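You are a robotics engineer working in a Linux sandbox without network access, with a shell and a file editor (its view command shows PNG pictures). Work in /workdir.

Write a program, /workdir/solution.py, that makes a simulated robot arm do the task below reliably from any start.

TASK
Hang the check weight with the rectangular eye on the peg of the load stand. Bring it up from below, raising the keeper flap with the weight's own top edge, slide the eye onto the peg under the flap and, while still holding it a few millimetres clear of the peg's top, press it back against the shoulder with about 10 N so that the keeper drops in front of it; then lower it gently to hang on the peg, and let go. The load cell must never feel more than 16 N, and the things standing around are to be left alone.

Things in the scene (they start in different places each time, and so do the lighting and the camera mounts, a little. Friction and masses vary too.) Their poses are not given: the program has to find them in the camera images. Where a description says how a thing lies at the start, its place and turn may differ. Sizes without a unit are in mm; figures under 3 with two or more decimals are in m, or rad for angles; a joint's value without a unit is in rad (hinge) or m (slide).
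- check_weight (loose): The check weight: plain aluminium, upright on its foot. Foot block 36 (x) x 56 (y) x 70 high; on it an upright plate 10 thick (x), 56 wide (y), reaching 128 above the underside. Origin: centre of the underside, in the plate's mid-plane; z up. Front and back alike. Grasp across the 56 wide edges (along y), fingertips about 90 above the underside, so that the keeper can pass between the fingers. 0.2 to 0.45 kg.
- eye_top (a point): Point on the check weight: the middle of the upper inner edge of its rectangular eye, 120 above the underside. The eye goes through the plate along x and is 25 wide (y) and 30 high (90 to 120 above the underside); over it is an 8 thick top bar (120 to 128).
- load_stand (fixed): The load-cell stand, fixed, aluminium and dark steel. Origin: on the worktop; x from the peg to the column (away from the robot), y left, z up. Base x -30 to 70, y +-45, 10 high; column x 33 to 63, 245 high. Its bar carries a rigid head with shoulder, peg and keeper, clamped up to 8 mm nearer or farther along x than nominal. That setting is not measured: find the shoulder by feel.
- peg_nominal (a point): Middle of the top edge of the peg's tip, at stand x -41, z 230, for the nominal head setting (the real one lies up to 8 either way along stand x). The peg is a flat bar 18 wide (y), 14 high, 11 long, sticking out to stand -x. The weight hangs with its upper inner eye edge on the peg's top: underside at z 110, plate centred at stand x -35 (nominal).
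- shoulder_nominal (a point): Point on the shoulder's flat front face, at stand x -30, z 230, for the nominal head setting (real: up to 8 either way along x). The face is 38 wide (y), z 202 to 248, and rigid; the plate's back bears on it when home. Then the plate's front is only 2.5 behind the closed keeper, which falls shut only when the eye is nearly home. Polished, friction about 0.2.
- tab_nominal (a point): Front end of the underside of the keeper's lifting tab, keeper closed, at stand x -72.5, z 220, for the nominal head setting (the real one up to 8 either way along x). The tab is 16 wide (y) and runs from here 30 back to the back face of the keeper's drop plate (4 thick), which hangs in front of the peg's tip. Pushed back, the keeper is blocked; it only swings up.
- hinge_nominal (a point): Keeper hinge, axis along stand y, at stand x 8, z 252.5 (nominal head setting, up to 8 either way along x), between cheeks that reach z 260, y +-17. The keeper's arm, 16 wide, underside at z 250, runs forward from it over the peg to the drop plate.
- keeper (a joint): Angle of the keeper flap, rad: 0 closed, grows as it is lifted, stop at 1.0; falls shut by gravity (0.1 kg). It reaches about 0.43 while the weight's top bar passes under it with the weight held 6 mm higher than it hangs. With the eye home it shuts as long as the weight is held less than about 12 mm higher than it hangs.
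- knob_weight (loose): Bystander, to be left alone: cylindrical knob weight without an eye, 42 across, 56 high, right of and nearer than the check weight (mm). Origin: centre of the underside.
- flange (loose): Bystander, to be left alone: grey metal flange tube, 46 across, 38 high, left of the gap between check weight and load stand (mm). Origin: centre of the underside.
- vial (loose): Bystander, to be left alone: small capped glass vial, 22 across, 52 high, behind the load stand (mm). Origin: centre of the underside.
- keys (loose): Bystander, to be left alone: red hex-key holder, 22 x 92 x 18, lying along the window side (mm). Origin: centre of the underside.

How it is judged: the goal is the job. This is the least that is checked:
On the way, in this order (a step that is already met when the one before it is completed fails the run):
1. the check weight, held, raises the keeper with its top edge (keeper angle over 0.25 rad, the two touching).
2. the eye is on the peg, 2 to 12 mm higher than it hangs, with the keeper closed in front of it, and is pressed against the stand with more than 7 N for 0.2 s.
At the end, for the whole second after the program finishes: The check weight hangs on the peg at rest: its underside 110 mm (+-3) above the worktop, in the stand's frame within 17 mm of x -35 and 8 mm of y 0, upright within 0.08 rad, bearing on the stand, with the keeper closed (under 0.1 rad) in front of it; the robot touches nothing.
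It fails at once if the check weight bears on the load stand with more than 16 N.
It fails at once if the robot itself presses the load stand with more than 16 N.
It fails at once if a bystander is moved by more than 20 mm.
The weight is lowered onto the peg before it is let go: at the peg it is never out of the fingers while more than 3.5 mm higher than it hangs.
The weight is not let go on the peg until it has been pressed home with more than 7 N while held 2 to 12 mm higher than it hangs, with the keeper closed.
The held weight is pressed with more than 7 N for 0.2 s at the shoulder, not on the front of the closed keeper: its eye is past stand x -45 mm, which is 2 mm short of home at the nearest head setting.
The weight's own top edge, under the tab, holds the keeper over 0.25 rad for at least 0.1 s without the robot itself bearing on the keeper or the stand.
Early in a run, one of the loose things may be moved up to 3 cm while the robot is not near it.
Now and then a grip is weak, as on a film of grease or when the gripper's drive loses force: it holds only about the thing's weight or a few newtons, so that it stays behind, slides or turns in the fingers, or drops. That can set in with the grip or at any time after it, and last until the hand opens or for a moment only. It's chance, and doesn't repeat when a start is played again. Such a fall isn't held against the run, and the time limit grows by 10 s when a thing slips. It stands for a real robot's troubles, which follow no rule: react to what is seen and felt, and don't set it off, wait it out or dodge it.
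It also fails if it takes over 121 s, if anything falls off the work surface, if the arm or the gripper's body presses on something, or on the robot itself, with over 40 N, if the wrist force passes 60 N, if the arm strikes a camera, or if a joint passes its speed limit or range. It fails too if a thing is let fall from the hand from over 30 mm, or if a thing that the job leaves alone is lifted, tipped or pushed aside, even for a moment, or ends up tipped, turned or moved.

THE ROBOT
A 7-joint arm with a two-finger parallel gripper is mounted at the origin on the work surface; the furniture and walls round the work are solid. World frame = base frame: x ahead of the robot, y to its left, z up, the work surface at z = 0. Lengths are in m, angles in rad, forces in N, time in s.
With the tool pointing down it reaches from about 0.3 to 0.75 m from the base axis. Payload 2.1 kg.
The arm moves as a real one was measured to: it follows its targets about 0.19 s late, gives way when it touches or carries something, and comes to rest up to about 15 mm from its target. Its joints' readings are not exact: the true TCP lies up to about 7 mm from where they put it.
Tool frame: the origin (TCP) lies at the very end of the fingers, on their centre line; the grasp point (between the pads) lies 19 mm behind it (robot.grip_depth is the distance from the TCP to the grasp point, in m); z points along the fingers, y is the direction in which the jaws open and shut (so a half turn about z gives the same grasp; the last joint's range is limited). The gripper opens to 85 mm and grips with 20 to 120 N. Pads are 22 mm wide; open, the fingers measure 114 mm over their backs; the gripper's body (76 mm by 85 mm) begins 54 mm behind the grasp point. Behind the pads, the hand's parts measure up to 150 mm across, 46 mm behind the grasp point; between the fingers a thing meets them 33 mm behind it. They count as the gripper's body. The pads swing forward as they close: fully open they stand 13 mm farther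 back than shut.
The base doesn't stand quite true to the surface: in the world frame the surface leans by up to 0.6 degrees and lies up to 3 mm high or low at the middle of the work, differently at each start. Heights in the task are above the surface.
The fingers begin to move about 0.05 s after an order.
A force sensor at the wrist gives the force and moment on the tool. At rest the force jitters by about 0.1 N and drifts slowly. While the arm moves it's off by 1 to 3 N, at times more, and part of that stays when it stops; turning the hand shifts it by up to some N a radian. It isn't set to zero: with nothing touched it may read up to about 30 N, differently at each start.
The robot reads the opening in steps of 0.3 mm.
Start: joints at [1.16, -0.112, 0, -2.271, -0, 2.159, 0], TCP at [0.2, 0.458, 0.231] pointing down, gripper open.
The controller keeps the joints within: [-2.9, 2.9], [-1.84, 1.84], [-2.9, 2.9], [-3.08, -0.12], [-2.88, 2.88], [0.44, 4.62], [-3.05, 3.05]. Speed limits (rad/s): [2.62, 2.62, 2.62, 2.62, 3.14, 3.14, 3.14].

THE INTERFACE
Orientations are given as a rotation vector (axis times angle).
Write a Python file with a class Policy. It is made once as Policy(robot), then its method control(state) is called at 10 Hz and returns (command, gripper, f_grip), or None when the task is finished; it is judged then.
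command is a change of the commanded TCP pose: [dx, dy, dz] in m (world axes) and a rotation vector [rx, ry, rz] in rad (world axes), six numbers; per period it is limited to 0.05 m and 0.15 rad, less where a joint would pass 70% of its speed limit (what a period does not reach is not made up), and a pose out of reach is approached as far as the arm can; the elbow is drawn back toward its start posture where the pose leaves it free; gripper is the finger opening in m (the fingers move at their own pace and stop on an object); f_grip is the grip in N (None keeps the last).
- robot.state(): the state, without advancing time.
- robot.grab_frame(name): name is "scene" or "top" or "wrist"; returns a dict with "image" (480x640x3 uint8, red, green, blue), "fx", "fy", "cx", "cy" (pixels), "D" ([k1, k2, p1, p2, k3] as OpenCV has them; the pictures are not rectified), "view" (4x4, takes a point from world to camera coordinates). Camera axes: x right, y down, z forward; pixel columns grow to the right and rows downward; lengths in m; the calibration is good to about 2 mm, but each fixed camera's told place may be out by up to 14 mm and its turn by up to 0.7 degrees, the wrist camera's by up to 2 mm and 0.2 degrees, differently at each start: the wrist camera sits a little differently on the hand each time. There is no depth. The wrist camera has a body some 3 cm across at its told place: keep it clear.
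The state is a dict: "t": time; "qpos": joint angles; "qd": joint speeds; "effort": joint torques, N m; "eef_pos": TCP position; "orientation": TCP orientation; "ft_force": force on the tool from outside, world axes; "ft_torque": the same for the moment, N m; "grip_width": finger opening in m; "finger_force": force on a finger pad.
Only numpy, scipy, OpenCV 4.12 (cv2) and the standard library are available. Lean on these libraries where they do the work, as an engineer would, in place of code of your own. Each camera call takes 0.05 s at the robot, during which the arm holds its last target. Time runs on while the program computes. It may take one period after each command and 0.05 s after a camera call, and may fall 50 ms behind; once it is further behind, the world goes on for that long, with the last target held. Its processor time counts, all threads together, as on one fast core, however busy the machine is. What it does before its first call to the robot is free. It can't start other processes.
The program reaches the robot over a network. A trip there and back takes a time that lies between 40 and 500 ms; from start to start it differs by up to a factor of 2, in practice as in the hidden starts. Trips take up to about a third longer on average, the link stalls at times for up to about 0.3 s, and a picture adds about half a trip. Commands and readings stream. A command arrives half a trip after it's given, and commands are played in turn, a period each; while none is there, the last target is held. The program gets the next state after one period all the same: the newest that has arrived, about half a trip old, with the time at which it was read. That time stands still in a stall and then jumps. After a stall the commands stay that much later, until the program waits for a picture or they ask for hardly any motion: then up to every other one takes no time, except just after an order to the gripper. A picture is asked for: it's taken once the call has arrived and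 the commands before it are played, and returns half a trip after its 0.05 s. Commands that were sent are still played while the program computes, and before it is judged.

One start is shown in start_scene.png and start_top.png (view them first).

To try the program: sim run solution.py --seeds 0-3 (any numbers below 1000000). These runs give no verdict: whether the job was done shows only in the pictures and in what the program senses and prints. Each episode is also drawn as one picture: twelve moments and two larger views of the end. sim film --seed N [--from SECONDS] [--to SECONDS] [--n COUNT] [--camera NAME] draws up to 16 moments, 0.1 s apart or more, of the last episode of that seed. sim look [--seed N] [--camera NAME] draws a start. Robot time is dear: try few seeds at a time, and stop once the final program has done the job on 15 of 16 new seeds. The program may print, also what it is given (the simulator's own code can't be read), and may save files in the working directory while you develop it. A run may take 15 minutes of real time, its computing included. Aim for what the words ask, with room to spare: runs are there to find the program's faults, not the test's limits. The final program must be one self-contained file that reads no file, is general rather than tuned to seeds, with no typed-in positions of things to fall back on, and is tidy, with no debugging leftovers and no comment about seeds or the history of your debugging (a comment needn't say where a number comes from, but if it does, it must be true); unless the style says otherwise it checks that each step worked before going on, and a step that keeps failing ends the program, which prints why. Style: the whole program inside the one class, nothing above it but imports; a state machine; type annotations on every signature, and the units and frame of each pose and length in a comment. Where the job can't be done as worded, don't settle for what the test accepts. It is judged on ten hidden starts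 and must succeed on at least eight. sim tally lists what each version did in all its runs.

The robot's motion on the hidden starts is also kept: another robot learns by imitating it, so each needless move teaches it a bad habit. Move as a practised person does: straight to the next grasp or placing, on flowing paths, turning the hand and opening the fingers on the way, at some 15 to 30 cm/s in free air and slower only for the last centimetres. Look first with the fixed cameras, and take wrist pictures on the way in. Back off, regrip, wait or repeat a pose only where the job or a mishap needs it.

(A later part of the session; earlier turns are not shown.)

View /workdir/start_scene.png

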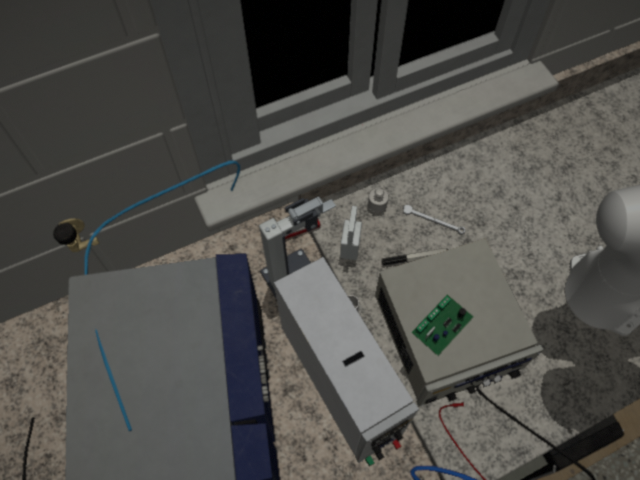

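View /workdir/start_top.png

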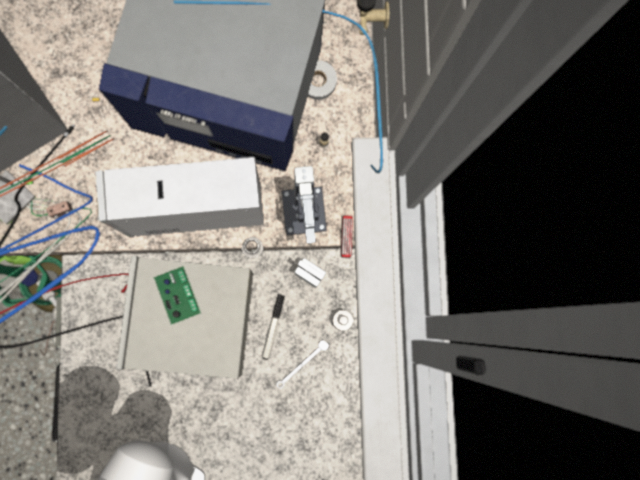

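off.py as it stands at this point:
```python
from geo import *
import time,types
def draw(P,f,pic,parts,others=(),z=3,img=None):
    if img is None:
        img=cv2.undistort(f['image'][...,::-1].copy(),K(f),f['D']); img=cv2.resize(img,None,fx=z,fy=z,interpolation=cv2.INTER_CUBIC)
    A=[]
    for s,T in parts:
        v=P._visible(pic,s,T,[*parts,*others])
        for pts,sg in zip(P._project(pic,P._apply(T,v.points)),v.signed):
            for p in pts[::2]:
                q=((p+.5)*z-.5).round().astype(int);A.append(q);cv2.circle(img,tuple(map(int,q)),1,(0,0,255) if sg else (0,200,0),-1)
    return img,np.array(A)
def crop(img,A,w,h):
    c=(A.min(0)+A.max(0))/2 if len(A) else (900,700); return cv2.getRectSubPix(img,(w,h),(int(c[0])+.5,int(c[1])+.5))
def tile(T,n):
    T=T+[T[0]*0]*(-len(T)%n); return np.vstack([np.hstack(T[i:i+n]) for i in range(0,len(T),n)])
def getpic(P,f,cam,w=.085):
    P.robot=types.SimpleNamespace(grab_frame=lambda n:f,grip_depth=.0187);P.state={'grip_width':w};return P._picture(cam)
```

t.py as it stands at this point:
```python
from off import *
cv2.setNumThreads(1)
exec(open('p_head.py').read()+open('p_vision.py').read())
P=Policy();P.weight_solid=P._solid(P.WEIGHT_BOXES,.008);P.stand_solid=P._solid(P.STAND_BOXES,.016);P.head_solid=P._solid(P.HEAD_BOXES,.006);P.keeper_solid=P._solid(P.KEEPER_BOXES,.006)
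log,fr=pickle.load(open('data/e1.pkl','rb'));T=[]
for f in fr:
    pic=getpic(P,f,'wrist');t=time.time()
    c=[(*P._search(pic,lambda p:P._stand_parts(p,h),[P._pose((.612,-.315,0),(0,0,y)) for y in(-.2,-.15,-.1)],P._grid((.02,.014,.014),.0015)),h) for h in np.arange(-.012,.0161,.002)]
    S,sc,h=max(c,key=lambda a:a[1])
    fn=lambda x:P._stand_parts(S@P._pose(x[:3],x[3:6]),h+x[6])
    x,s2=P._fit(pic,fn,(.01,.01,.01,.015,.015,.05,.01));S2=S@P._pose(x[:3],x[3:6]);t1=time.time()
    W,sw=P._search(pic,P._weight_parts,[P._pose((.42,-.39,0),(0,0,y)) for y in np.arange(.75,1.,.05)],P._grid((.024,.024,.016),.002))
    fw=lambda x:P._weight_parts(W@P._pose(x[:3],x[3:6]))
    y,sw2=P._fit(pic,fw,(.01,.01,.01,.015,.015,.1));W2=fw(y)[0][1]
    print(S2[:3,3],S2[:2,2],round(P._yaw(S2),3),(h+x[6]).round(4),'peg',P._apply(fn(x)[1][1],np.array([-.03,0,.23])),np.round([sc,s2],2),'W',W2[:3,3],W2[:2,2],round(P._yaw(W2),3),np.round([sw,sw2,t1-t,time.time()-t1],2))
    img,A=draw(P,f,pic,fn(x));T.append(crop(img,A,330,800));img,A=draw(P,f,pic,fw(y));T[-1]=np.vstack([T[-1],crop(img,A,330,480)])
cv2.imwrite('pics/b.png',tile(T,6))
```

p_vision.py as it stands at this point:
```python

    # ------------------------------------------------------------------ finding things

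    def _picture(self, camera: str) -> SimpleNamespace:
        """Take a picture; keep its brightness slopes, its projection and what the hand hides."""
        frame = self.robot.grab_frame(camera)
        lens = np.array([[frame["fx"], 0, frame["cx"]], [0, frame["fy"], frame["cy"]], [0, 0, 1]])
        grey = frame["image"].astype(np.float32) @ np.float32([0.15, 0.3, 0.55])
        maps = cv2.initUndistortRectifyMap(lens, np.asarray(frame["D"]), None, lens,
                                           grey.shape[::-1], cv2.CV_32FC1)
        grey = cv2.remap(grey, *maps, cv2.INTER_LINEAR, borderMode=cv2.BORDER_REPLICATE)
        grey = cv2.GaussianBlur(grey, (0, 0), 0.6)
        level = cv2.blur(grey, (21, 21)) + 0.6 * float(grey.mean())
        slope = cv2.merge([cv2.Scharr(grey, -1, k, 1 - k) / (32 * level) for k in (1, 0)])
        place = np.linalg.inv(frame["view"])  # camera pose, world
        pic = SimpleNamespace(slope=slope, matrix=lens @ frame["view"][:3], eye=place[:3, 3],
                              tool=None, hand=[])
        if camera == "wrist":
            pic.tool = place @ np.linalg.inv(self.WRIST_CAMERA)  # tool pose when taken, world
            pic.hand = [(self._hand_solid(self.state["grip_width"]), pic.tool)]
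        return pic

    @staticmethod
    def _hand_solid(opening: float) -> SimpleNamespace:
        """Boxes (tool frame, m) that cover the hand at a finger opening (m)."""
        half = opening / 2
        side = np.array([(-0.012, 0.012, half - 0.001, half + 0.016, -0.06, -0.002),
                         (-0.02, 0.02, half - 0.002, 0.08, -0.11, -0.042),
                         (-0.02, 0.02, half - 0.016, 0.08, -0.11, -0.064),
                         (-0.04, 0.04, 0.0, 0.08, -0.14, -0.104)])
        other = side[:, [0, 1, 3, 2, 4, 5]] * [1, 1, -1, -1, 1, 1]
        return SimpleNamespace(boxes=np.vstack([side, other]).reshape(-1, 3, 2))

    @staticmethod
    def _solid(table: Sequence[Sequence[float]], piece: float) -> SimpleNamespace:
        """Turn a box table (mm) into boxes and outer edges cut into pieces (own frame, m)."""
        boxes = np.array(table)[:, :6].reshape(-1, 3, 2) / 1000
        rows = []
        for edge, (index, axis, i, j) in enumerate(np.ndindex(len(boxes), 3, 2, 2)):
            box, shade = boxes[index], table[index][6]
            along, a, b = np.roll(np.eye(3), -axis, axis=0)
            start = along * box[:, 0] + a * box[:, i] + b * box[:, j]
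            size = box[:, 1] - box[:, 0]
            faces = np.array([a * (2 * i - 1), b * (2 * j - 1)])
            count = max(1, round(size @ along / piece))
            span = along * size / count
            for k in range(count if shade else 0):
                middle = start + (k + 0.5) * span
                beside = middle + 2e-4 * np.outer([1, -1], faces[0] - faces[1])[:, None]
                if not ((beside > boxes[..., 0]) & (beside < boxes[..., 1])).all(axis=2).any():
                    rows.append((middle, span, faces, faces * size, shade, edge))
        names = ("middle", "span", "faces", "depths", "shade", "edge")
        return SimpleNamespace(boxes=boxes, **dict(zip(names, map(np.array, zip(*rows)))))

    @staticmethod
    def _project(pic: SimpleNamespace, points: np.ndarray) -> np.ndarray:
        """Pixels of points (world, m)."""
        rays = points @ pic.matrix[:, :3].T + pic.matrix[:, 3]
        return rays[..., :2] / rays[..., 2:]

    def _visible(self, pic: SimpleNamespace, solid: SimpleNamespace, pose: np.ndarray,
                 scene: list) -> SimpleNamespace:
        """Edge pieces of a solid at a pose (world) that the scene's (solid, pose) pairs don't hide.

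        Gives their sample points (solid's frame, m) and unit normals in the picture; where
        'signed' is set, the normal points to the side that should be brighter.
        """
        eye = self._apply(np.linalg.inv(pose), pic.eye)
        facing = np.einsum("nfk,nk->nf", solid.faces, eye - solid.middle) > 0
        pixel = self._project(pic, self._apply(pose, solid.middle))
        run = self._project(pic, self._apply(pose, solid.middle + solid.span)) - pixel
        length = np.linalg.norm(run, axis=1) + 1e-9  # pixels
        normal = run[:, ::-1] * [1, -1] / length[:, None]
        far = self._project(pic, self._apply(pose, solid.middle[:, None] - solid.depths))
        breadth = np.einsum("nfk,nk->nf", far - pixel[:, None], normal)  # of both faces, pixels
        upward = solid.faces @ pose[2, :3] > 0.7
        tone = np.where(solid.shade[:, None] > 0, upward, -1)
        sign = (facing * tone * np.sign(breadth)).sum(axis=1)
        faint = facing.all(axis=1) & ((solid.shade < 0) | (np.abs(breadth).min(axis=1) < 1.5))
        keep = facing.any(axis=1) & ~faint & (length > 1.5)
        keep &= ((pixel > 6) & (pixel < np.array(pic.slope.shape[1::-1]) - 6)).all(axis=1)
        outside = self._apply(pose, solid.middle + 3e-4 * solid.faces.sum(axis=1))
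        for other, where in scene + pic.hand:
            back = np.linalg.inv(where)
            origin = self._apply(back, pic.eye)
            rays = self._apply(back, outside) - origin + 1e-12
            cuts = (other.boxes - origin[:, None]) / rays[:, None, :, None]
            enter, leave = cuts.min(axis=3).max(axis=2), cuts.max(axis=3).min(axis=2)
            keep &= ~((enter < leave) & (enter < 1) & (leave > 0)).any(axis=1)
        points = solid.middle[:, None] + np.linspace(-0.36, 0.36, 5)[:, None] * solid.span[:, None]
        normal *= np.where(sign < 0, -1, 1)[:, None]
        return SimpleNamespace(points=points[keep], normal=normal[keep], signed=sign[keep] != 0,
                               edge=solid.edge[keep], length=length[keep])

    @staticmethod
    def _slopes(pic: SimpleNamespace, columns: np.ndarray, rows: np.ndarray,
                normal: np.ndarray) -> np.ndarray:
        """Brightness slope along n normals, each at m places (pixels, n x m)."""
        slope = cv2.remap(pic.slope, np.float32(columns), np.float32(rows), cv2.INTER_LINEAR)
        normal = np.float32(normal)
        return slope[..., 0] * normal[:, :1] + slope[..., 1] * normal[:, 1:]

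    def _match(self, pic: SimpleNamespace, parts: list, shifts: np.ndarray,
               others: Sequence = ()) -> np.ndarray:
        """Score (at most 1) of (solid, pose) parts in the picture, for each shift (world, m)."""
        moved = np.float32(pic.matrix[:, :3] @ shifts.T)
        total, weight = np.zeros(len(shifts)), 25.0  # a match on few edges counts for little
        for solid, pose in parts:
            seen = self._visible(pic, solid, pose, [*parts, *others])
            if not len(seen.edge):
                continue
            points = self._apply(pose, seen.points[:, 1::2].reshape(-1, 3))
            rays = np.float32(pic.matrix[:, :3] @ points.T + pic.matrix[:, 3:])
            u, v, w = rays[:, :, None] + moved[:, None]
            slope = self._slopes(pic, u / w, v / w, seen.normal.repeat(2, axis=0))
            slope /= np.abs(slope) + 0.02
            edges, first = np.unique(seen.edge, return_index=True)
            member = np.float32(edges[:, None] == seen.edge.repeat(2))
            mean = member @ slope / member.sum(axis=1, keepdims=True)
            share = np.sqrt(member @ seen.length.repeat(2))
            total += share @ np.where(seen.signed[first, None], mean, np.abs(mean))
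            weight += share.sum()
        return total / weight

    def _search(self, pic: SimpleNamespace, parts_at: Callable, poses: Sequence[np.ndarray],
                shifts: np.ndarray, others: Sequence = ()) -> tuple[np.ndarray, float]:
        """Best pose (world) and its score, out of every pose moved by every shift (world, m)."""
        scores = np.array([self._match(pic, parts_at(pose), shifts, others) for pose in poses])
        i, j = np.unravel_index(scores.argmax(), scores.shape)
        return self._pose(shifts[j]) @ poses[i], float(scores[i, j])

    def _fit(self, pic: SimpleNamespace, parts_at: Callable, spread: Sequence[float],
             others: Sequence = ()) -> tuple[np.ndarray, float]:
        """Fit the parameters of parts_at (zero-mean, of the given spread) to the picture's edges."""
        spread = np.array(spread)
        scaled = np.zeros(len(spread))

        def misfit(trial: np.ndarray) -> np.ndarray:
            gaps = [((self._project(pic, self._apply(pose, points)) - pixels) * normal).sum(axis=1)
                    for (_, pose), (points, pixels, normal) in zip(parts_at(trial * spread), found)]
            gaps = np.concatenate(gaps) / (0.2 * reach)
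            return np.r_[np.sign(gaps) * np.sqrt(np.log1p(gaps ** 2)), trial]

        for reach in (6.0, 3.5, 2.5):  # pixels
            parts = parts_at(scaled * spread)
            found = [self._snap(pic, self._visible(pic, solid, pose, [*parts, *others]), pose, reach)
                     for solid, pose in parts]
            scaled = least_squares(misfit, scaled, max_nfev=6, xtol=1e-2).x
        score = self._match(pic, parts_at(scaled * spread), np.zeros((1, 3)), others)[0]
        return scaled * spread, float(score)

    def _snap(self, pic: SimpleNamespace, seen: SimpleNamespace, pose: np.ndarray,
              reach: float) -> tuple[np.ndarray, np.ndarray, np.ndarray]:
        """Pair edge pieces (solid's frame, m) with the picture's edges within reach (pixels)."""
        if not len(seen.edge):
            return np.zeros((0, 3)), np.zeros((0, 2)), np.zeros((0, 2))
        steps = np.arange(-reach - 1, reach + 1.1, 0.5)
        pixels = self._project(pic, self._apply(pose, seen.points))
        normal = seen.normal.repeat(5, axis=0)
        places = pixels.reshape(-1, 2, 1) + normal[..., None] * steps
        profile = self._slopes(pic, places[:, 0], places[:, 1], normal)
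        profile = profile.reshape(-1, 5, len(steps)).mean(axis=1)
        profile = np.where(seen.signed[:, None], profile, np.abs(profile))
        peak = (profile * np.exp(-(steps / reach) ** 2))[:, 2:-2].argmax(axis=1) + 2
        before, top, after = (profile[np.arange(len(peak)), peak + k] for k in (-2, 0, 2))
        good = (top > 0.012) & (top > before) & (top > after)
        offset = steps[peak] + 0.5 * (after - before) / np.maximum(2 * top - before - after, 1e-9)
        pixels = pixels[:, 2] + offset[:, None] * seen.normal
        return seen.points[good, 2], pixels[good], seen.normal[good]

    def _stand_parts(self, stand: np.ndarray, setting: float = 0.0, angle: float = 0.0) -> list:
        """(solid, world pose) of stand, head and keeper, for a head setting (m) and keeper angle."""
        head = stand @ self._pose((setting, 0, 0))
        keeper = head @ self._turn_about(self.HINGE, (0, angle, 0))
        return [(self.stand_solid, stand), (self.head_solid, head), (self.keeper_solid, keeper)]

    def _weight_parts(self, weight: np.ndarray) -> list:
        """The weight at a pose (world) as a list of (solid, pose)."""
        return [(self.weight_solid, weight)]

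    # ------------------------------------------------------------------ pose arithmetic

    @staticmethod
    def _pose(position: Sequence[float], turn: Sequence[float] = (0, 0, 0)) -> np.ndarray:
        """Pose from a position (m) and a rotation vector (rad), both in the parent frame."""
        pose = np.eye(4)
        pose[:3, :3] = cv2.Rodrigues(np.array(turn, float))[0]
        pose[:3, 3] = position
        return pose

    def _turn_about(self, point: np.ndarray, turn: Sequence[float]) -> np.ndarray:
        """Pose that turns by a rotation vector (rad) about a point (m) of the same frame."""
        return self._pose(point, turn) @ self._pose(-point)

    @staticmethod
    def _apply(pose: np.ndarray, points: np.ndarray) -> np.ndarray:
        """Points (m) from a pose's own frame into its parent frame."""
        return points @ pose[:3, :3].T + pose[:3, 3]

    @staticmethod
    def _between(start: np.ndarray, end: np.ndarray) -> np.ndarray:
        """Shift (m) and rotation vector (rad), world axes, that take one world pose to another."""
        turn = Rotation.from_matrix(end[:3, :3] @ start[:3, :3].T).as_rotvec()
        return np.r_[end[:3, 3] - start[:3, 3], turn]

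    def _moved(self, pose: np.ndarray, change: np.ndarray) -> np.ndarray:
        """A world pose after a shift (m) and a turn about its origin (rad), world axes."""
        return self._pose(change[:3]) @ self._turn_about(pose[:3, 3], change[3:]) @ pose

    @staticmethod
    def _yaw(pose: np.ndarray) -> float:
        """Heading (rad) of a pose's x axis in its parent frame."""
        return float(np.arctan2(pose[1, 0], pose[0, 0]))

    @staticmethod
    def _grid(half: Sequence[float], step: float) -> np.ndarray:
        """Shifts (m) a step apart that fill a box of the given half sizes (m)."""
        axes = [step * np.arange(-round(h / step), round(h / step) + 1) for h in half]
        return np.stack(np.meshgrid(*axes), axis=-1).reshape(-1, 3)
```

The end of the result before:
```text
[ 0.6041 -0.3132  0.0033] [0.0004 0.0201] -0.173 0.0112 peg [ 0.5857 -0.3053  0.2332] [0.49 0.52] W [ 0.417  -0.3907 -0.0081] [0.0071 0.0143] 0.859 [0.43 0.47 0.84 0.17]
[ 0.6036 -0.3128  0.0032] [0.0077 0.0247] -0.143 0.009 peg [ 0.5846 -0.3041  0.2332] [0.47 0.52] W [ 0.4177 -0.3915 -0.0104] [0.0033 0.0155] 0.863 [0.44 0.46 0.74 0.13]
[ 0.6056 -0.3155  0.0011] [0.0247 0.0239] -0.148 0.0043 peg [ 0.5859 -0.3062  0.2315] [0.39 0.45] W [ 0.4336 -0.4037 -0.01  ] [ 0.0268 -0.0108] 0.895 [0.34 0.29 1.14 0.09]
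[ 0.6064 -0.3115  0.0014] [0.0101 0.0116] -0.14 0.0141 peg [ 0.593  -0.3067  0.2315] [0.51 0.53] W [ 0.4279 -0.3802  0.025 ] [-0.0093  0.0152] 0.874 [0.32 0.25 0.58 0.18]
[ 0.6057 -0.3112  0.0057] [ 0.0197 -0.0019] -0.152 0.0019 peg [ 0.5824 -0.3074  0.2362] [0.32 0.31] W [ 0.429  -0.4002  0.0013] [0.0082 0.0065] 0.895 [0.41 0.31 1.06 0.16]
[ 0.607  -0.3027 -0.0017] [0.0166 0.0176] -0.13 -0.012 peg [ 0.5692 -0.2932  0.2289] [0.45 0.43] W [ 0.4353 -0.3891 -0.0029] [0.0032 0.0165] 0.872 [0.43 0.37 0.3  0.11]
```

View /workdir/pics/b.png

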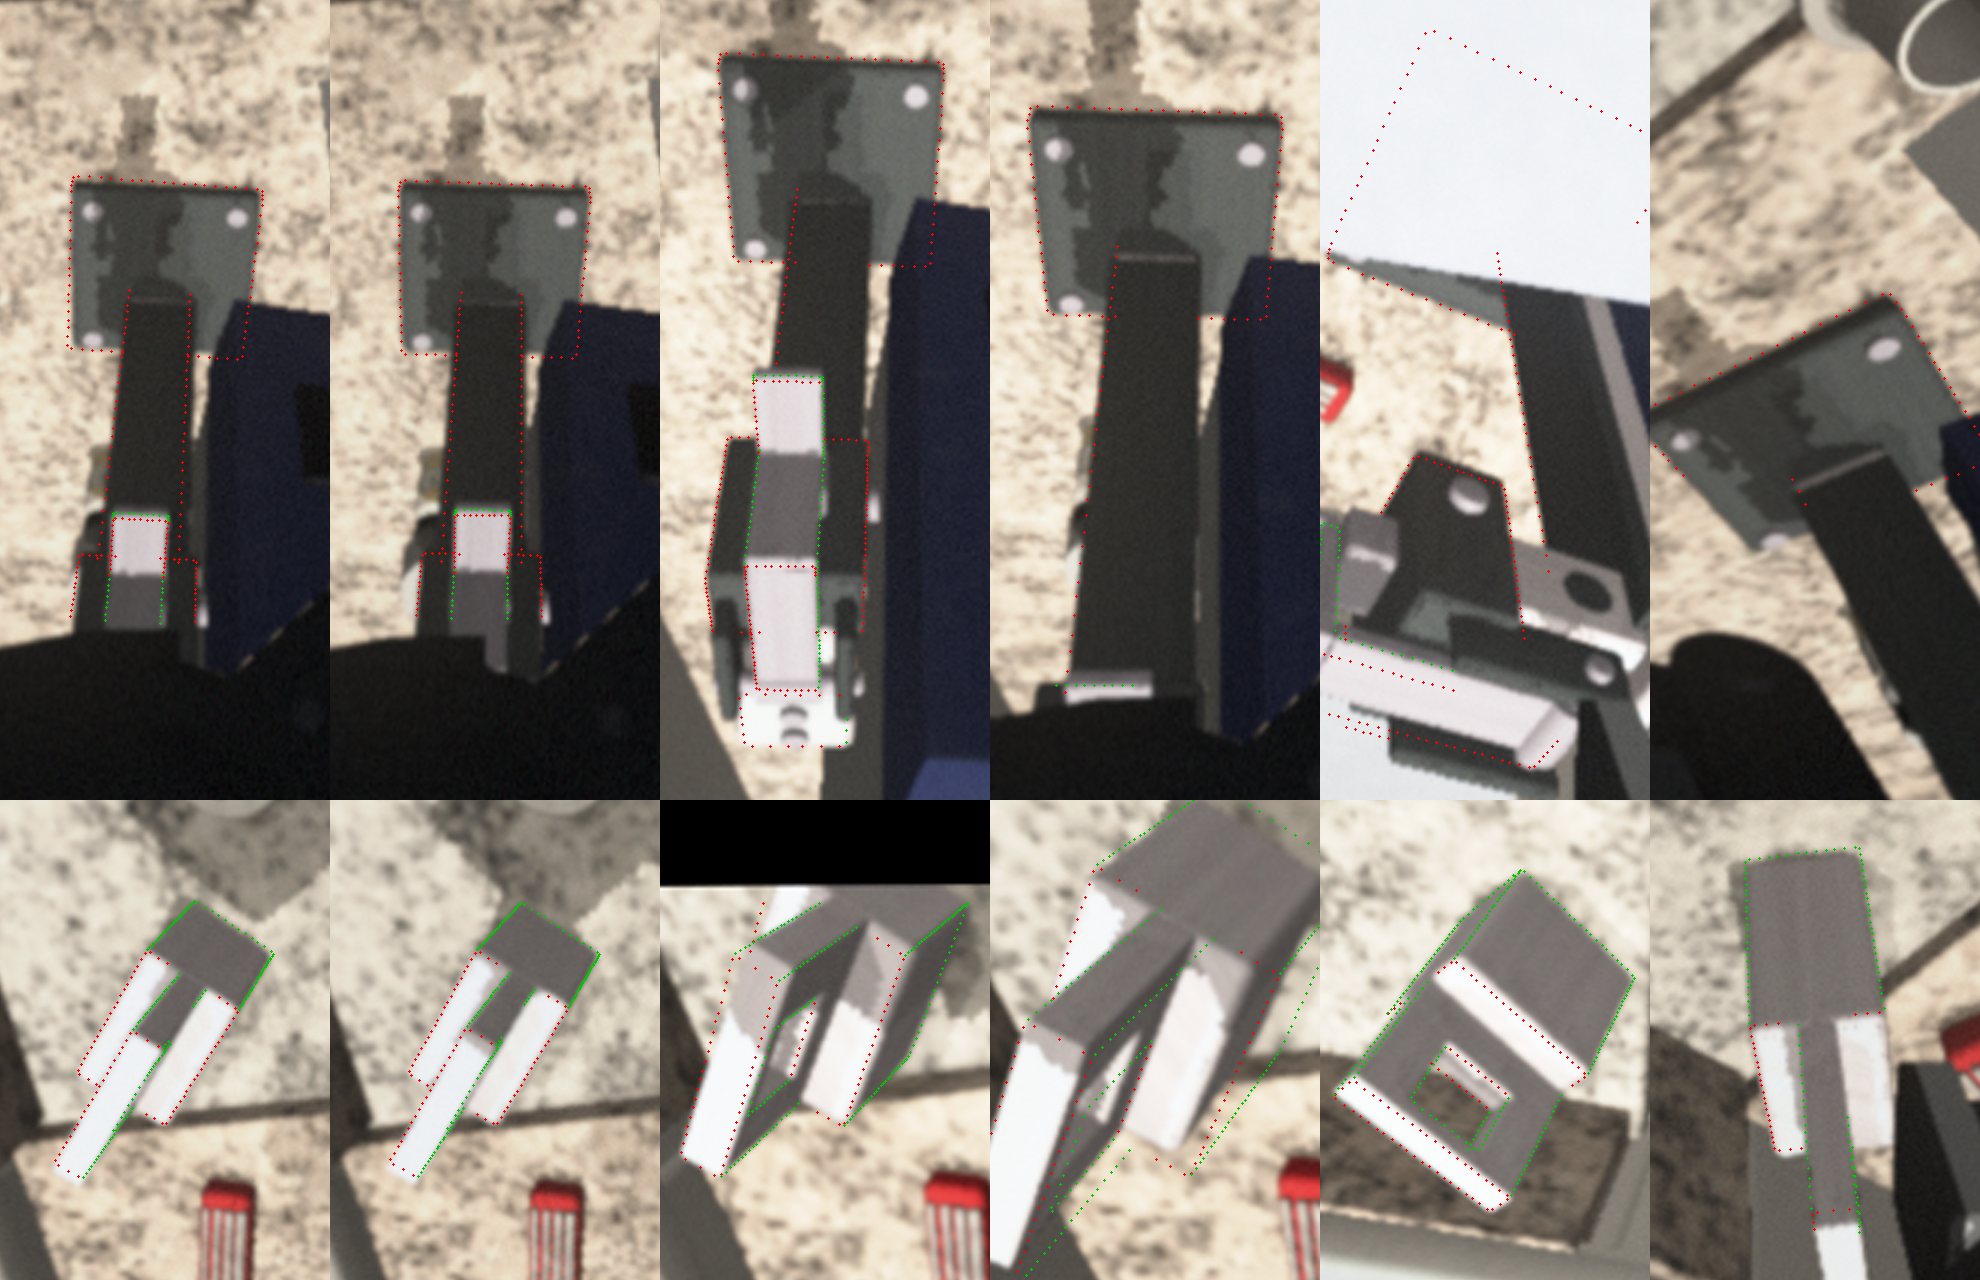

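```bash
cd /workdir; cat > t.py <<'E'
from off import *
cv2.setNumThreads(1)
exec(open('p_head.py').read()+open('p_vision.py').read().replace("max_nfev=6, xtol=1e-2","max_nfev=40"))
P=Policy();P.weight_solid=P._solid(P.WEIGHT_BOXES,.008)
log,fr=pickle.load(open('data/e1.pkl','rb'));T=[]
for f in fr:
    pic=getpic(P,f,'wrist');c=[]
    for z in np.arange(-.02,.021,.005):
      for cx in (.415,.44):
        W,sw=P._search(pic,P._weight_parts,[P._pose((cx,-.39,z),(0,0,y)) for y in np.arange(.7,1.05,.04)],P._grid((.024,.03,0),.001))
        for it in range(3):
            fw=lambda x:P._weight_parts(W@P._pose(x[:3],x[3:6]))
            y,sw2=P._fit(pic,fw,(.01,.01,.01,.03,.03,.1));W=fw(y)[0][1]
        c.append((sw2,W))
    sw2,W2=max(c,key=lambda a:a[0])
    print('W',W2[:3,3],W2[:2,2],round(P._yaw(W2),3),'top',P._apply(W2,np.array([0,0,.128])),round(sw2,2))
    img,A=draw(P,f,pic,P._weight_parts(W2),z=4);T.append(crop(img,A,600,700))
cv2.imwrite('pics/b.png',tile(T,3))
E
OMP_NUM_THREADS=1 python3 t.py
```

View /workdir/pics/b.png

```text
W [ 0.4174 -0.3917 -0.0102] [-0.014   0.0384] 0.851 top [ 0.4156 -0.3867  0.1177] 0.47
W [ 0.4173 -0.3915 -0.0089] [-0.0049  0.0286] 0.856 top [ 0.4167 -0.3879  0.1191] 0.47
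W [ 0.4292 -0.3822  0.0282] [ 0.0173 -0.0175] 0.942 top [ 0.4314 -0.3845  0.1561] 0.31
W [ 0.4354 -0.4001 -0.01  ] [ 0.0547 -0.0432] 0.895 top [ 0.4424 -0.4057  0.1177] 0.35
W [ 0.4303 -0.3971  0.0058] [-0.0059 -0.0227] 0.925 top [ 0.4296 -0.4     0.1337] 0.4
W [ 0.433  -0.3875  0.0012] [-0.0049  0.0382] 0.876 top [ 0.4324 -0.3826  0.1292] 0.39
```

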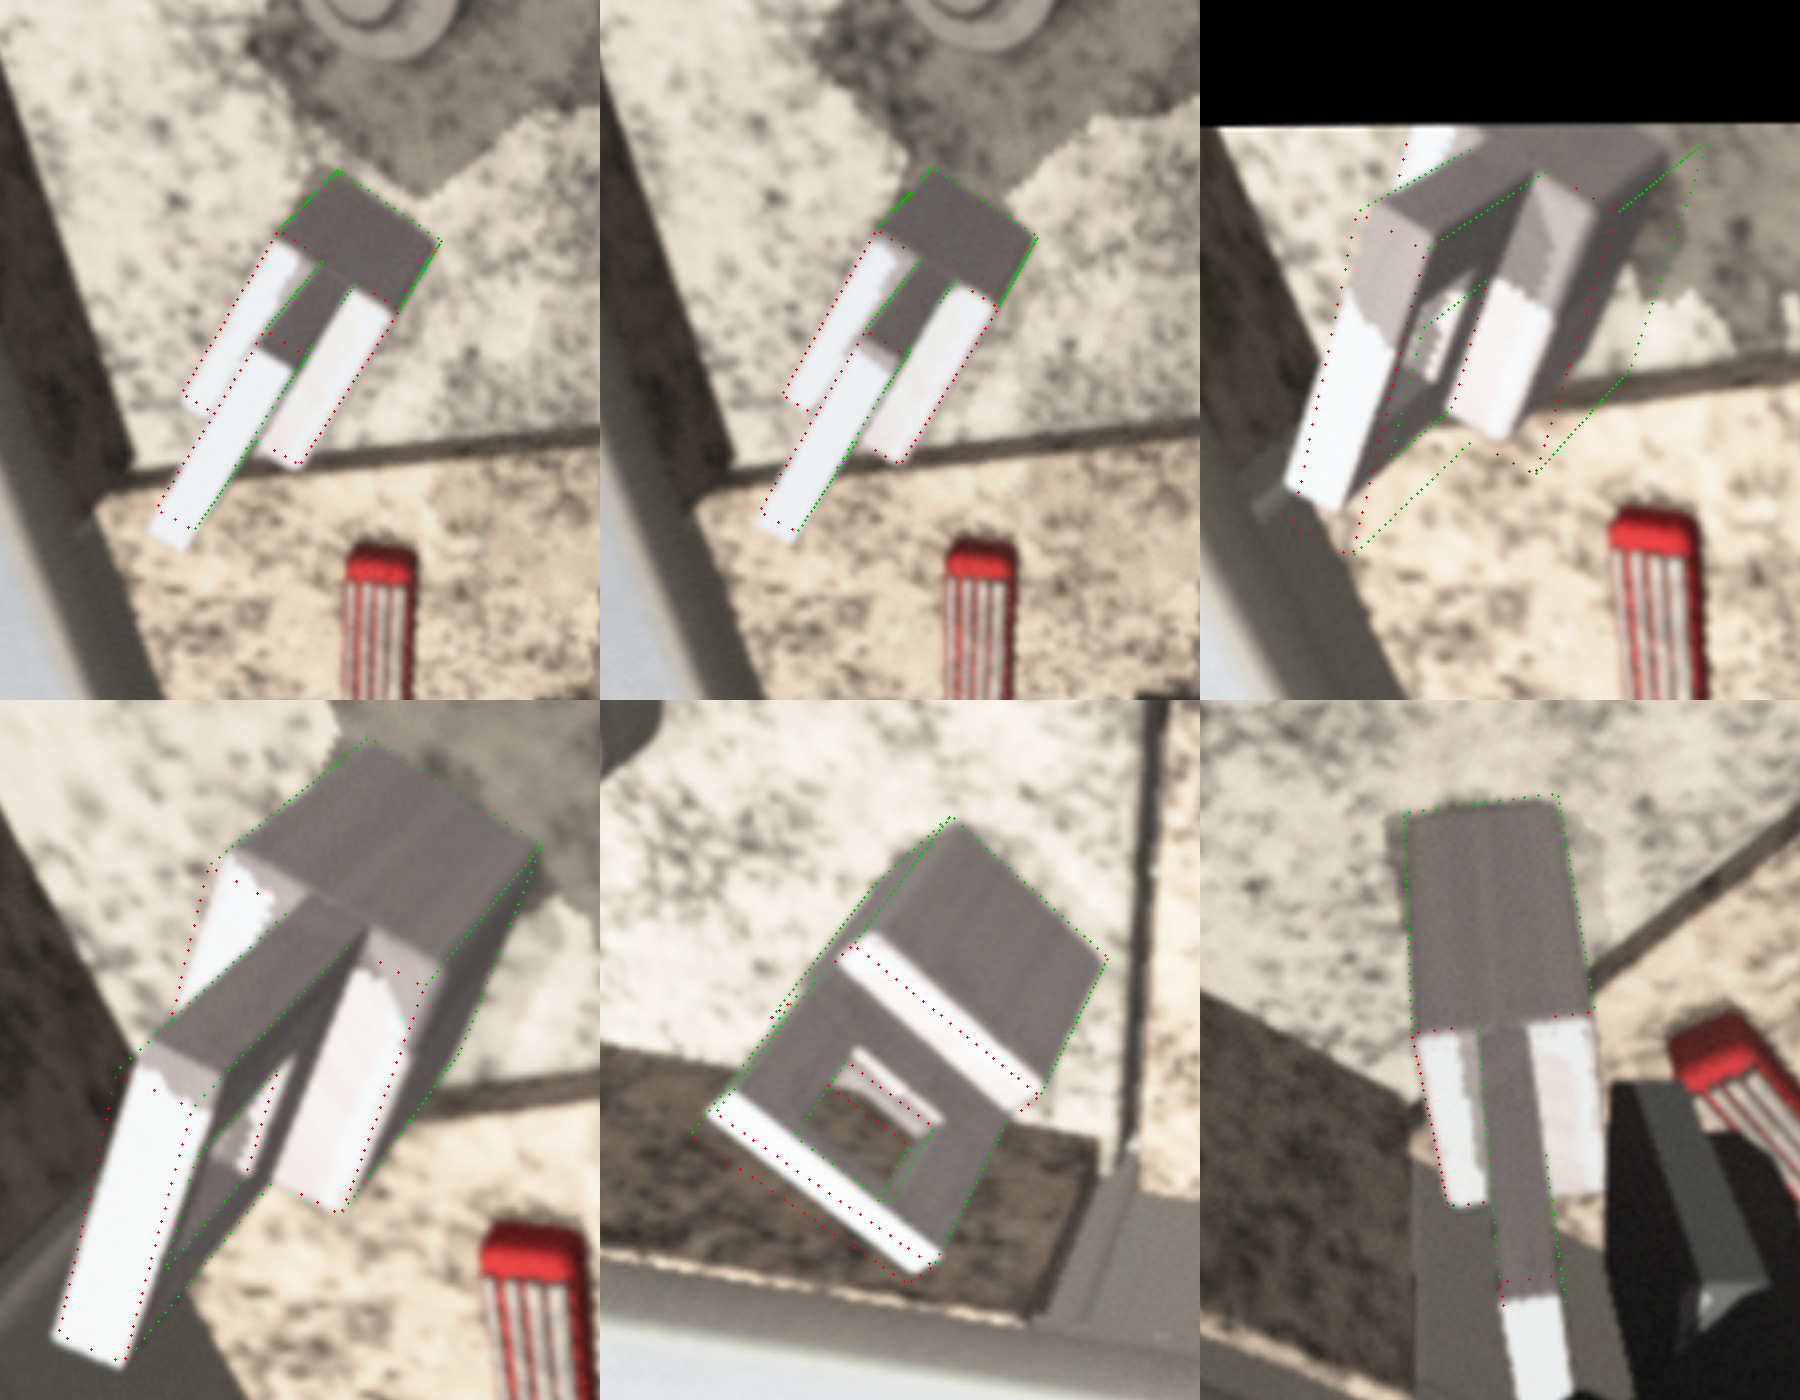

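```bash
cd /workdir; cat > t.py <<'E'
from off import *
log,fr=pickle.load(open('data/e1.pkl','rb'));T=[]
for k,(x,y) in {1:(120,100),3:(40,20),4:(60,100),5:(260,220)}.items():
    c=cv2.resize(fr[k]['image'][y:y+190,x:x+160,::-1],None,fx=5,fy=5,interpolation=cv2.INTER_CUBIC);T.append(c)
cv2.imwrite('pics/b.png',tile(T,2))
E
python3 t.py
```

View /workdir/pics/b.png

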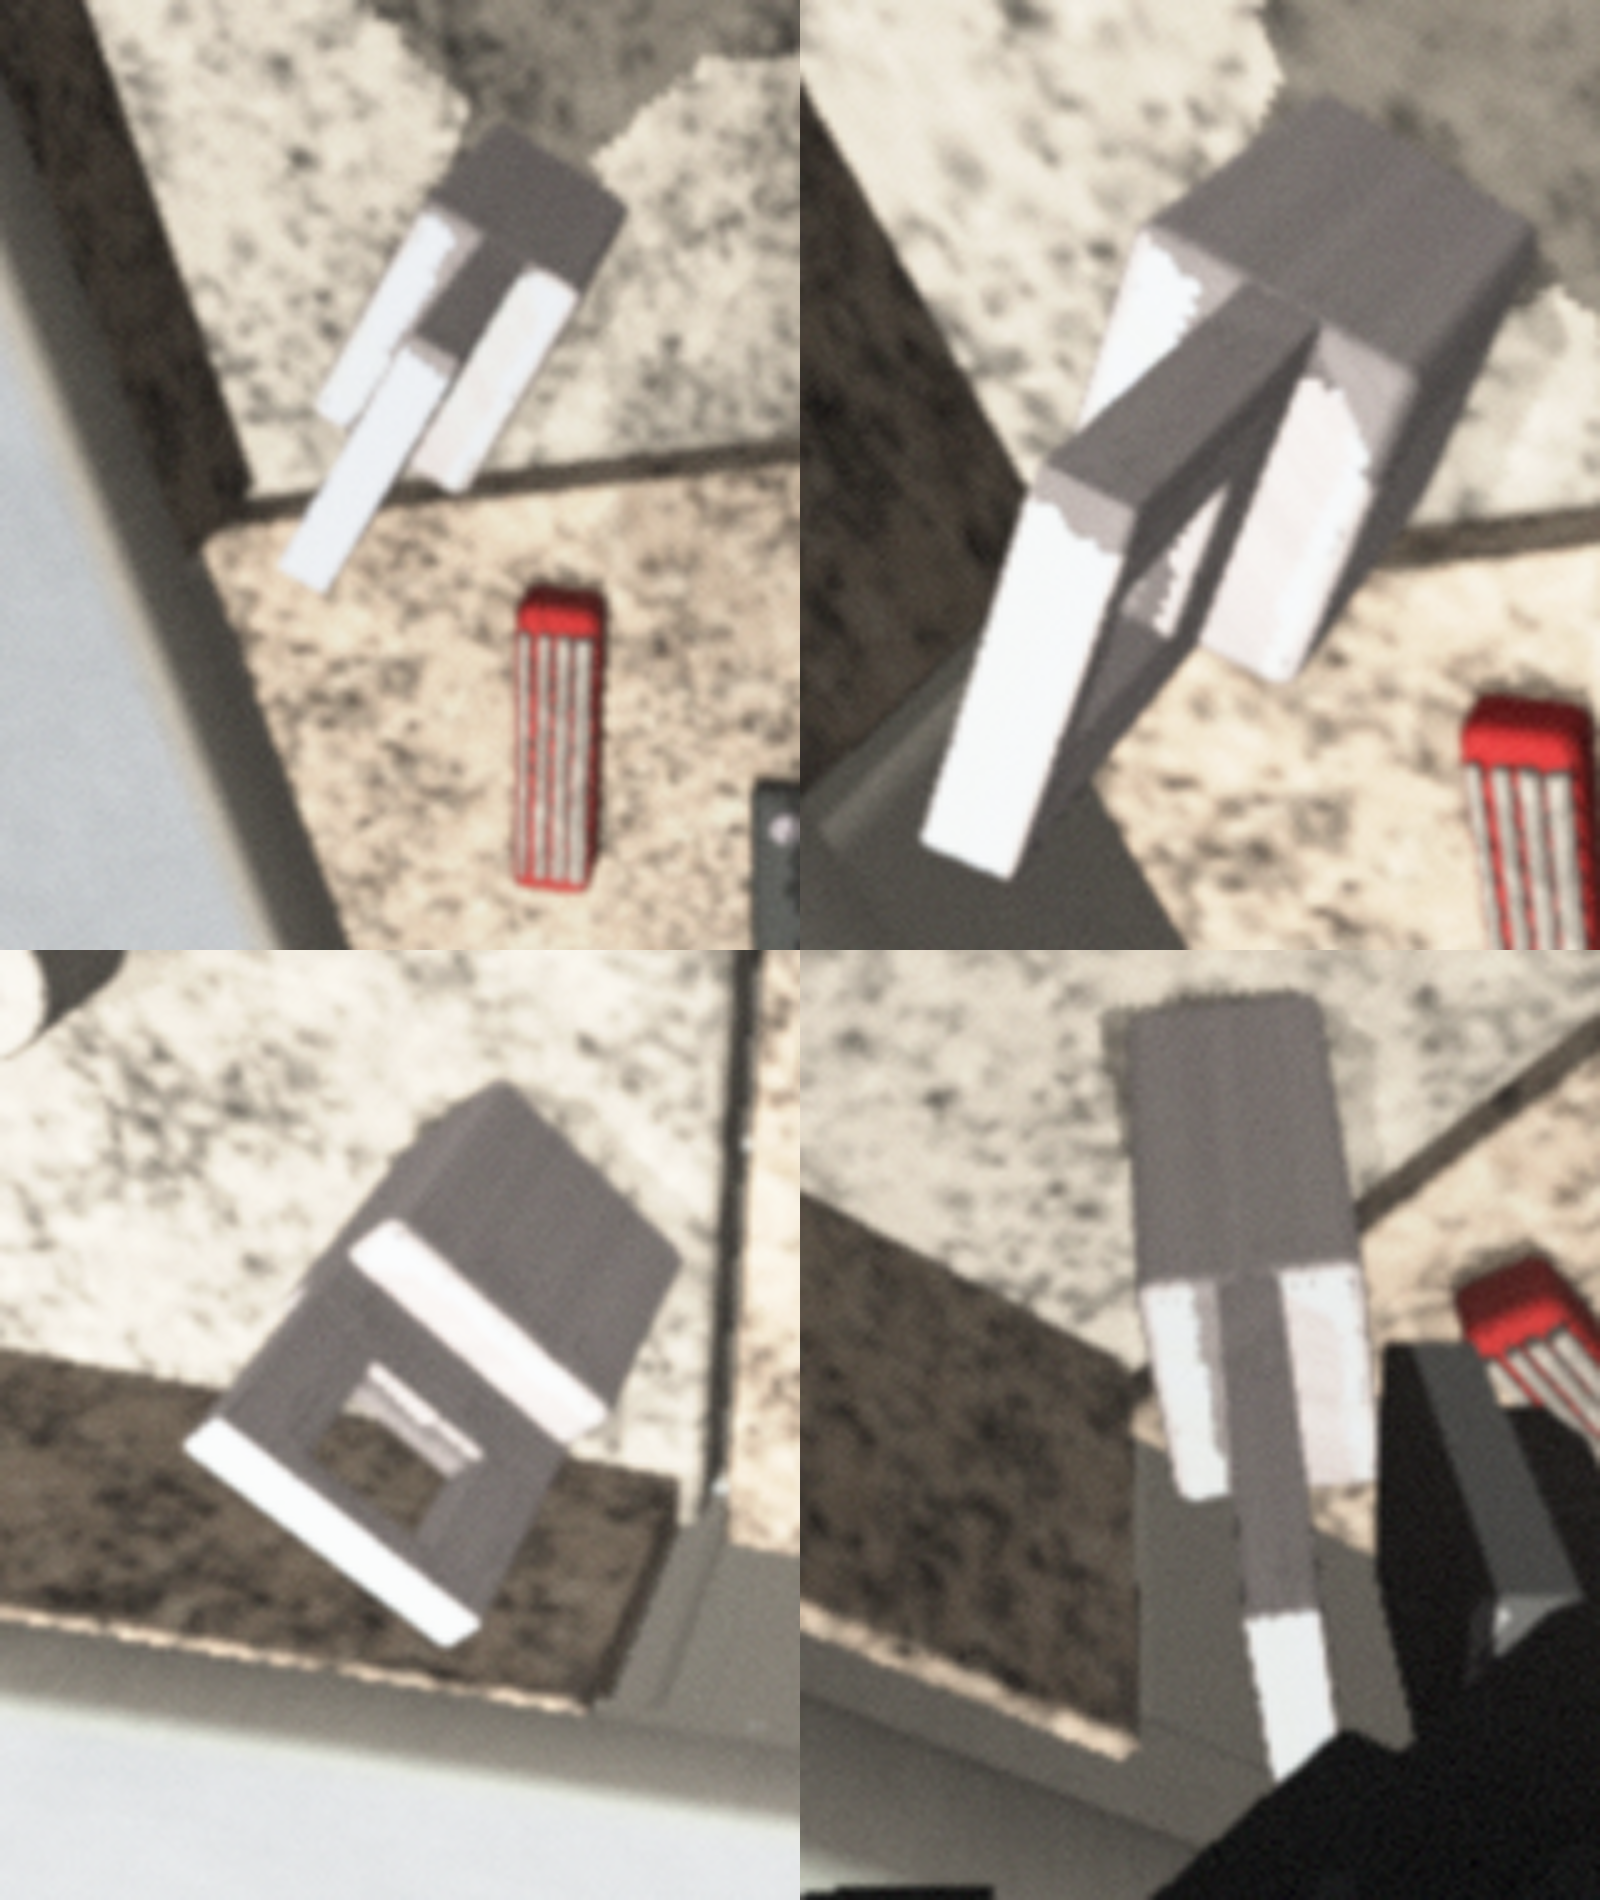

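```bash
cd /workdir; cat > t.py <<'E'
from off import *
log,fr=pickle.load(open('data/e1.pkl','rb'))
O={1:(120,100,0,0),3:(40,20,800,0),4:(60,100,0,950),5:(260,220,800,950)}
C={(-18,28,0):{1:(500,120),3:(1325,92),4:(502,1078),5:(1128,1010)},
(18,28,0):{1:(628,208),3:(1532,225),5:(1315,992)},
(-18,28,70):{1:(428,204),3:(1146,224),4:(392,1217),5:(1140,1286)},
(18,28,70):{1:(579,292),3:(1420,378),5:(1360,1262)},
(-18,-28,70):{1:(314,408),4:(610,1415),5:(1180,1502)},
(18,-28,70):{1:(461,494),3:(1290,686),5:(1374,1480)},
(-5,28,128):{1:(410,337),3:(1041,463),4:(215,1416),5:(1246,1619)},
(5,28,128):{1:(452,362),3:(1136,510),4:(184,1444),5:(1316,1610)},
(-5,-28,128):{1:(278,570),3:(920,842),4:(481,1624)},
(5,-28,128):{1:(322,593),3:(1008,881),4:(448,1648)}}
uv=lambda k,p:(O[k][0]+(p[0]-O[k][2]+.5)/5-.5,O[k][1]+(p[1]-O[k][3]+.5)/5-.5)
for c,o in C.items(): print(c,*tri([ray(fr[k],uv(k,p)) for k,p in o.items()]))
for k in O:
    X=np.array([c for c in C if k in C[c]])/1e3;U=np.array([uv(k,C[c][k]) for c in C if k in C[c]])
    _,r,t=cv2.solvePnP(X,U,K(fr[k]),fr[k]['D'],flags=cv2.SOLVEPNP_SQPNP);T=np.eye(4);T[:3,:3]=cv2.Rodrigues(r)[0];T[:3,3]=t.ravel();T=np.linalg.inv(fr[k]['view'])@T
    print(k,T[:3,3],T[:3,2],np.abs(cv2.projectPoints(X,r,t,K(fr[k]),fr[k]['D'])[0][:,0]-U).max())
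E
python3 t.py
```

```text
(-18, 28, 0) [ 0.4041 -0.3949 -0.0258] [0.0163, 0.0085, 0.0104, 0.0105]
(18, 28, 0) [ 0.4108 -0.354   0.0182] [0.0099, 0.0093, 0.006]
(-18, 28, 70) [ 0.4042 -0.3918  0.0497] [0.0158, 0.0085, 0.0115, 0.0103]
(18, 28, 70) [ 0.4102 -0.3511  0.0836] [0.0104, 0.0094, 0.0058]
(-18, -28, 70) [ 0.4485 -0.4273  0.0496] [0.0162, 0.0105, 0.0129]
(18, -28, 70) [ 0.4498 -0.3843  0.0854] [0.0092, 0.0086, 0.0051]
(-5, 28, 128) [ 0.4061 -0.3752  0.1273] [0.0139, 0.0054, 0.0052, 0.0064]
(5, 28, 128) [ 0.4079 -0.366   0.1353] [0.0132, 0.0051, 0.01, 0.0076]
(-5, -28, 128) [ 0.45   -0.4183  0.1208] [0.0117, 0.008, 0.004]
(5, -28, 128) [ 0.4493 -0.4041  0.1359] [0.0123, 0.0064, 0.0083]
1 [ 0.416  -0.39   -0.0054] [0.0107 0.0142 0.9998] 1.4809848866324558
3 [ 0.4337 -0.3965  0.002 ] [0.0038 0.028  0.9996] 2.5003268733393753
4 [ 0.4819 -0.3057  0.1558] [-0.4554 -0.8247 -0.3355] 8.637815598639918
5 [ 0.434  -0.3888 -0.0002] [0.0149 0.0158 0.9998] 1.526333210461189
```

```bash
cd /workdir; python3 - <<'E'
s=open('t.py').read()
s=s[:s.index('for c,o in C.items()')]+'''
four={(-c[0],c[1],c[2]):o.pop(4) for c,o in C.items() if 4 in o}
for c,p in four.items(): C[c][4]=p
for c,o in C.items(): print(c,*tri([ray(fr[k],uv(k,p)) for k,p in o.items() if k!=1]))
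for k in O:
    X=np.array([c for c in C if k in C[c]])/1e3;U=np.array([uv(k,C[c][k]) for c in C if k in C[c]])
    _,r,t=cv2.solvePnP(X,U,K(fr[k]),fr[k]['D'],flags=cv2.SOLVEPNP_SQPNP);T=np.eye(4);T[:3,:3]=cv2.Rodrigues(r)[0];T[:3,3]=t.ravel();T=np.linalg.inv(fr[k]['view'])@T
    print(k,T[:3,3],T[:3,2],np.abs(cv2.projectPoints(X,r,t,K(fr[k]),fr[k]['D'])[0][:,0]-U).max())
for k,f in enumerate(fr):
    im=f['image'].astype(int);m=cv2.morphologyEx(((im[...,0]-im[...,1]>45)&(im[...,0]>1.8*im[...,1])).astype('uint8'),cv2.MORPH_CLOSE,np.ones((9,9)))
    P=np.argwhere(m)[:,::-1].astype(float);Q=[]
    for p in P: o,d=ray(f,p);Q.append((o+d*(.014-o[2])/d[2])[:2])
    print(k,cv2.minAreaRect(np.float32(Q)*1e3),f['st']['qpos'])
'''
open('t.py','w').write(s)
E
python3 t.py
```

```text
(-18, 28, 0) [ 0.4044 -0.392  -0.0068] [0.0035, 0.0035]
(18, 28, 0) [ 0.4219 -0.3619  0.0062] [0.0026, 0.0067, 0.0042]
(-18, 28, 70) [ 0.4041 -0.3888  0.066 ] [0.0034, 0.0034]
(18, 28, 70) [ 0.4227 -0.3595  0.0731] [0.0017, 0.0059, 0.0042]
(-18, -28, 70) [ 0.3398 -0.3096  0.1763] [0.0]
(18, -28, 70) [ 0.4648 -0.3951  0.0739] [0.0012, 0.005, 0.0038]
(-5, 28, 128) [ 0.4095 -0.3752  0.1328] [0.0014, 0.0051, 0.0039]
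(5, 28, 128) [ 0.415  -0.3678  0.1326] [0.0015, 0.0052, 0.0039]
(-5, -28, 128) [ 0.4515 -0.4138  0.1348] [0.0013, 0.0013]
(5, -28, 128) [ 0.4575 -0.406   0.1349] [0.0011, 0.0011]
1 [ 0.416  -0.39   -0.0054] [0.0107 0.0142 0.9998] 1.4809848866324558
3 [ 0.4337 -0.3965  0.002 ] [0.0038 0.028  0.9996] 2.5003268733393753
4 [ 0.4309 -0.3984  0.0061] [0.0139 0.0372 0.9992] 1.0173486574735477
5 [ 0.434  -0.3888 -0.0002] [0.0149 0.0158 0.9998] 1.526333210461189
0 ((548.6141967773438, -402.41961669921875), (21.142841339111328, 96.5448989868164), 78.51163482666016) [-0.0443 -0.4512 -0.5827 -2.371  -0.1512  2.1873 -0.4462]
1 ((547.6766967773438, -402.412353515625), (20.323165893554688, 96.30345153808594), 77.38195037841797) [-0.183  -0.4145 -0.4582 -2.3664 -0.0707  2.1894 -0.504 ]
2 ((547.876220703125, -405.09796142578125), (22.70716094970703, 97.04891204833984), 77.6697998046875) [-0.2665 -0.225  -0.2989 -2.3221  0.2068  2.4679 -0.6242]
3 ((549.0706787109375, -401.5579528808594), (23.116579055786133, 100.01342010498047), 77.89774322509766) [-0.3397 -0.1538 -0.2463 -2.4873  0.3823  2.6724 -0.8206]
4 ((546.7890014648438, -403.7713317871094), (27.44449234008789, 92.58455657958984), 77.47859954833984) [-0.5988  0.0222  0.25   -2.0465 -0.4577  2.2831  1.2031]
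5 ((546.9613037109375, -392.2309875488281), (22.731975555419922, 101.74148559570312), 77.08113098144531) [-0.6764 -0.2903 -0.1704 -2.8477 -0.2939  2.9711  0.2739]
```

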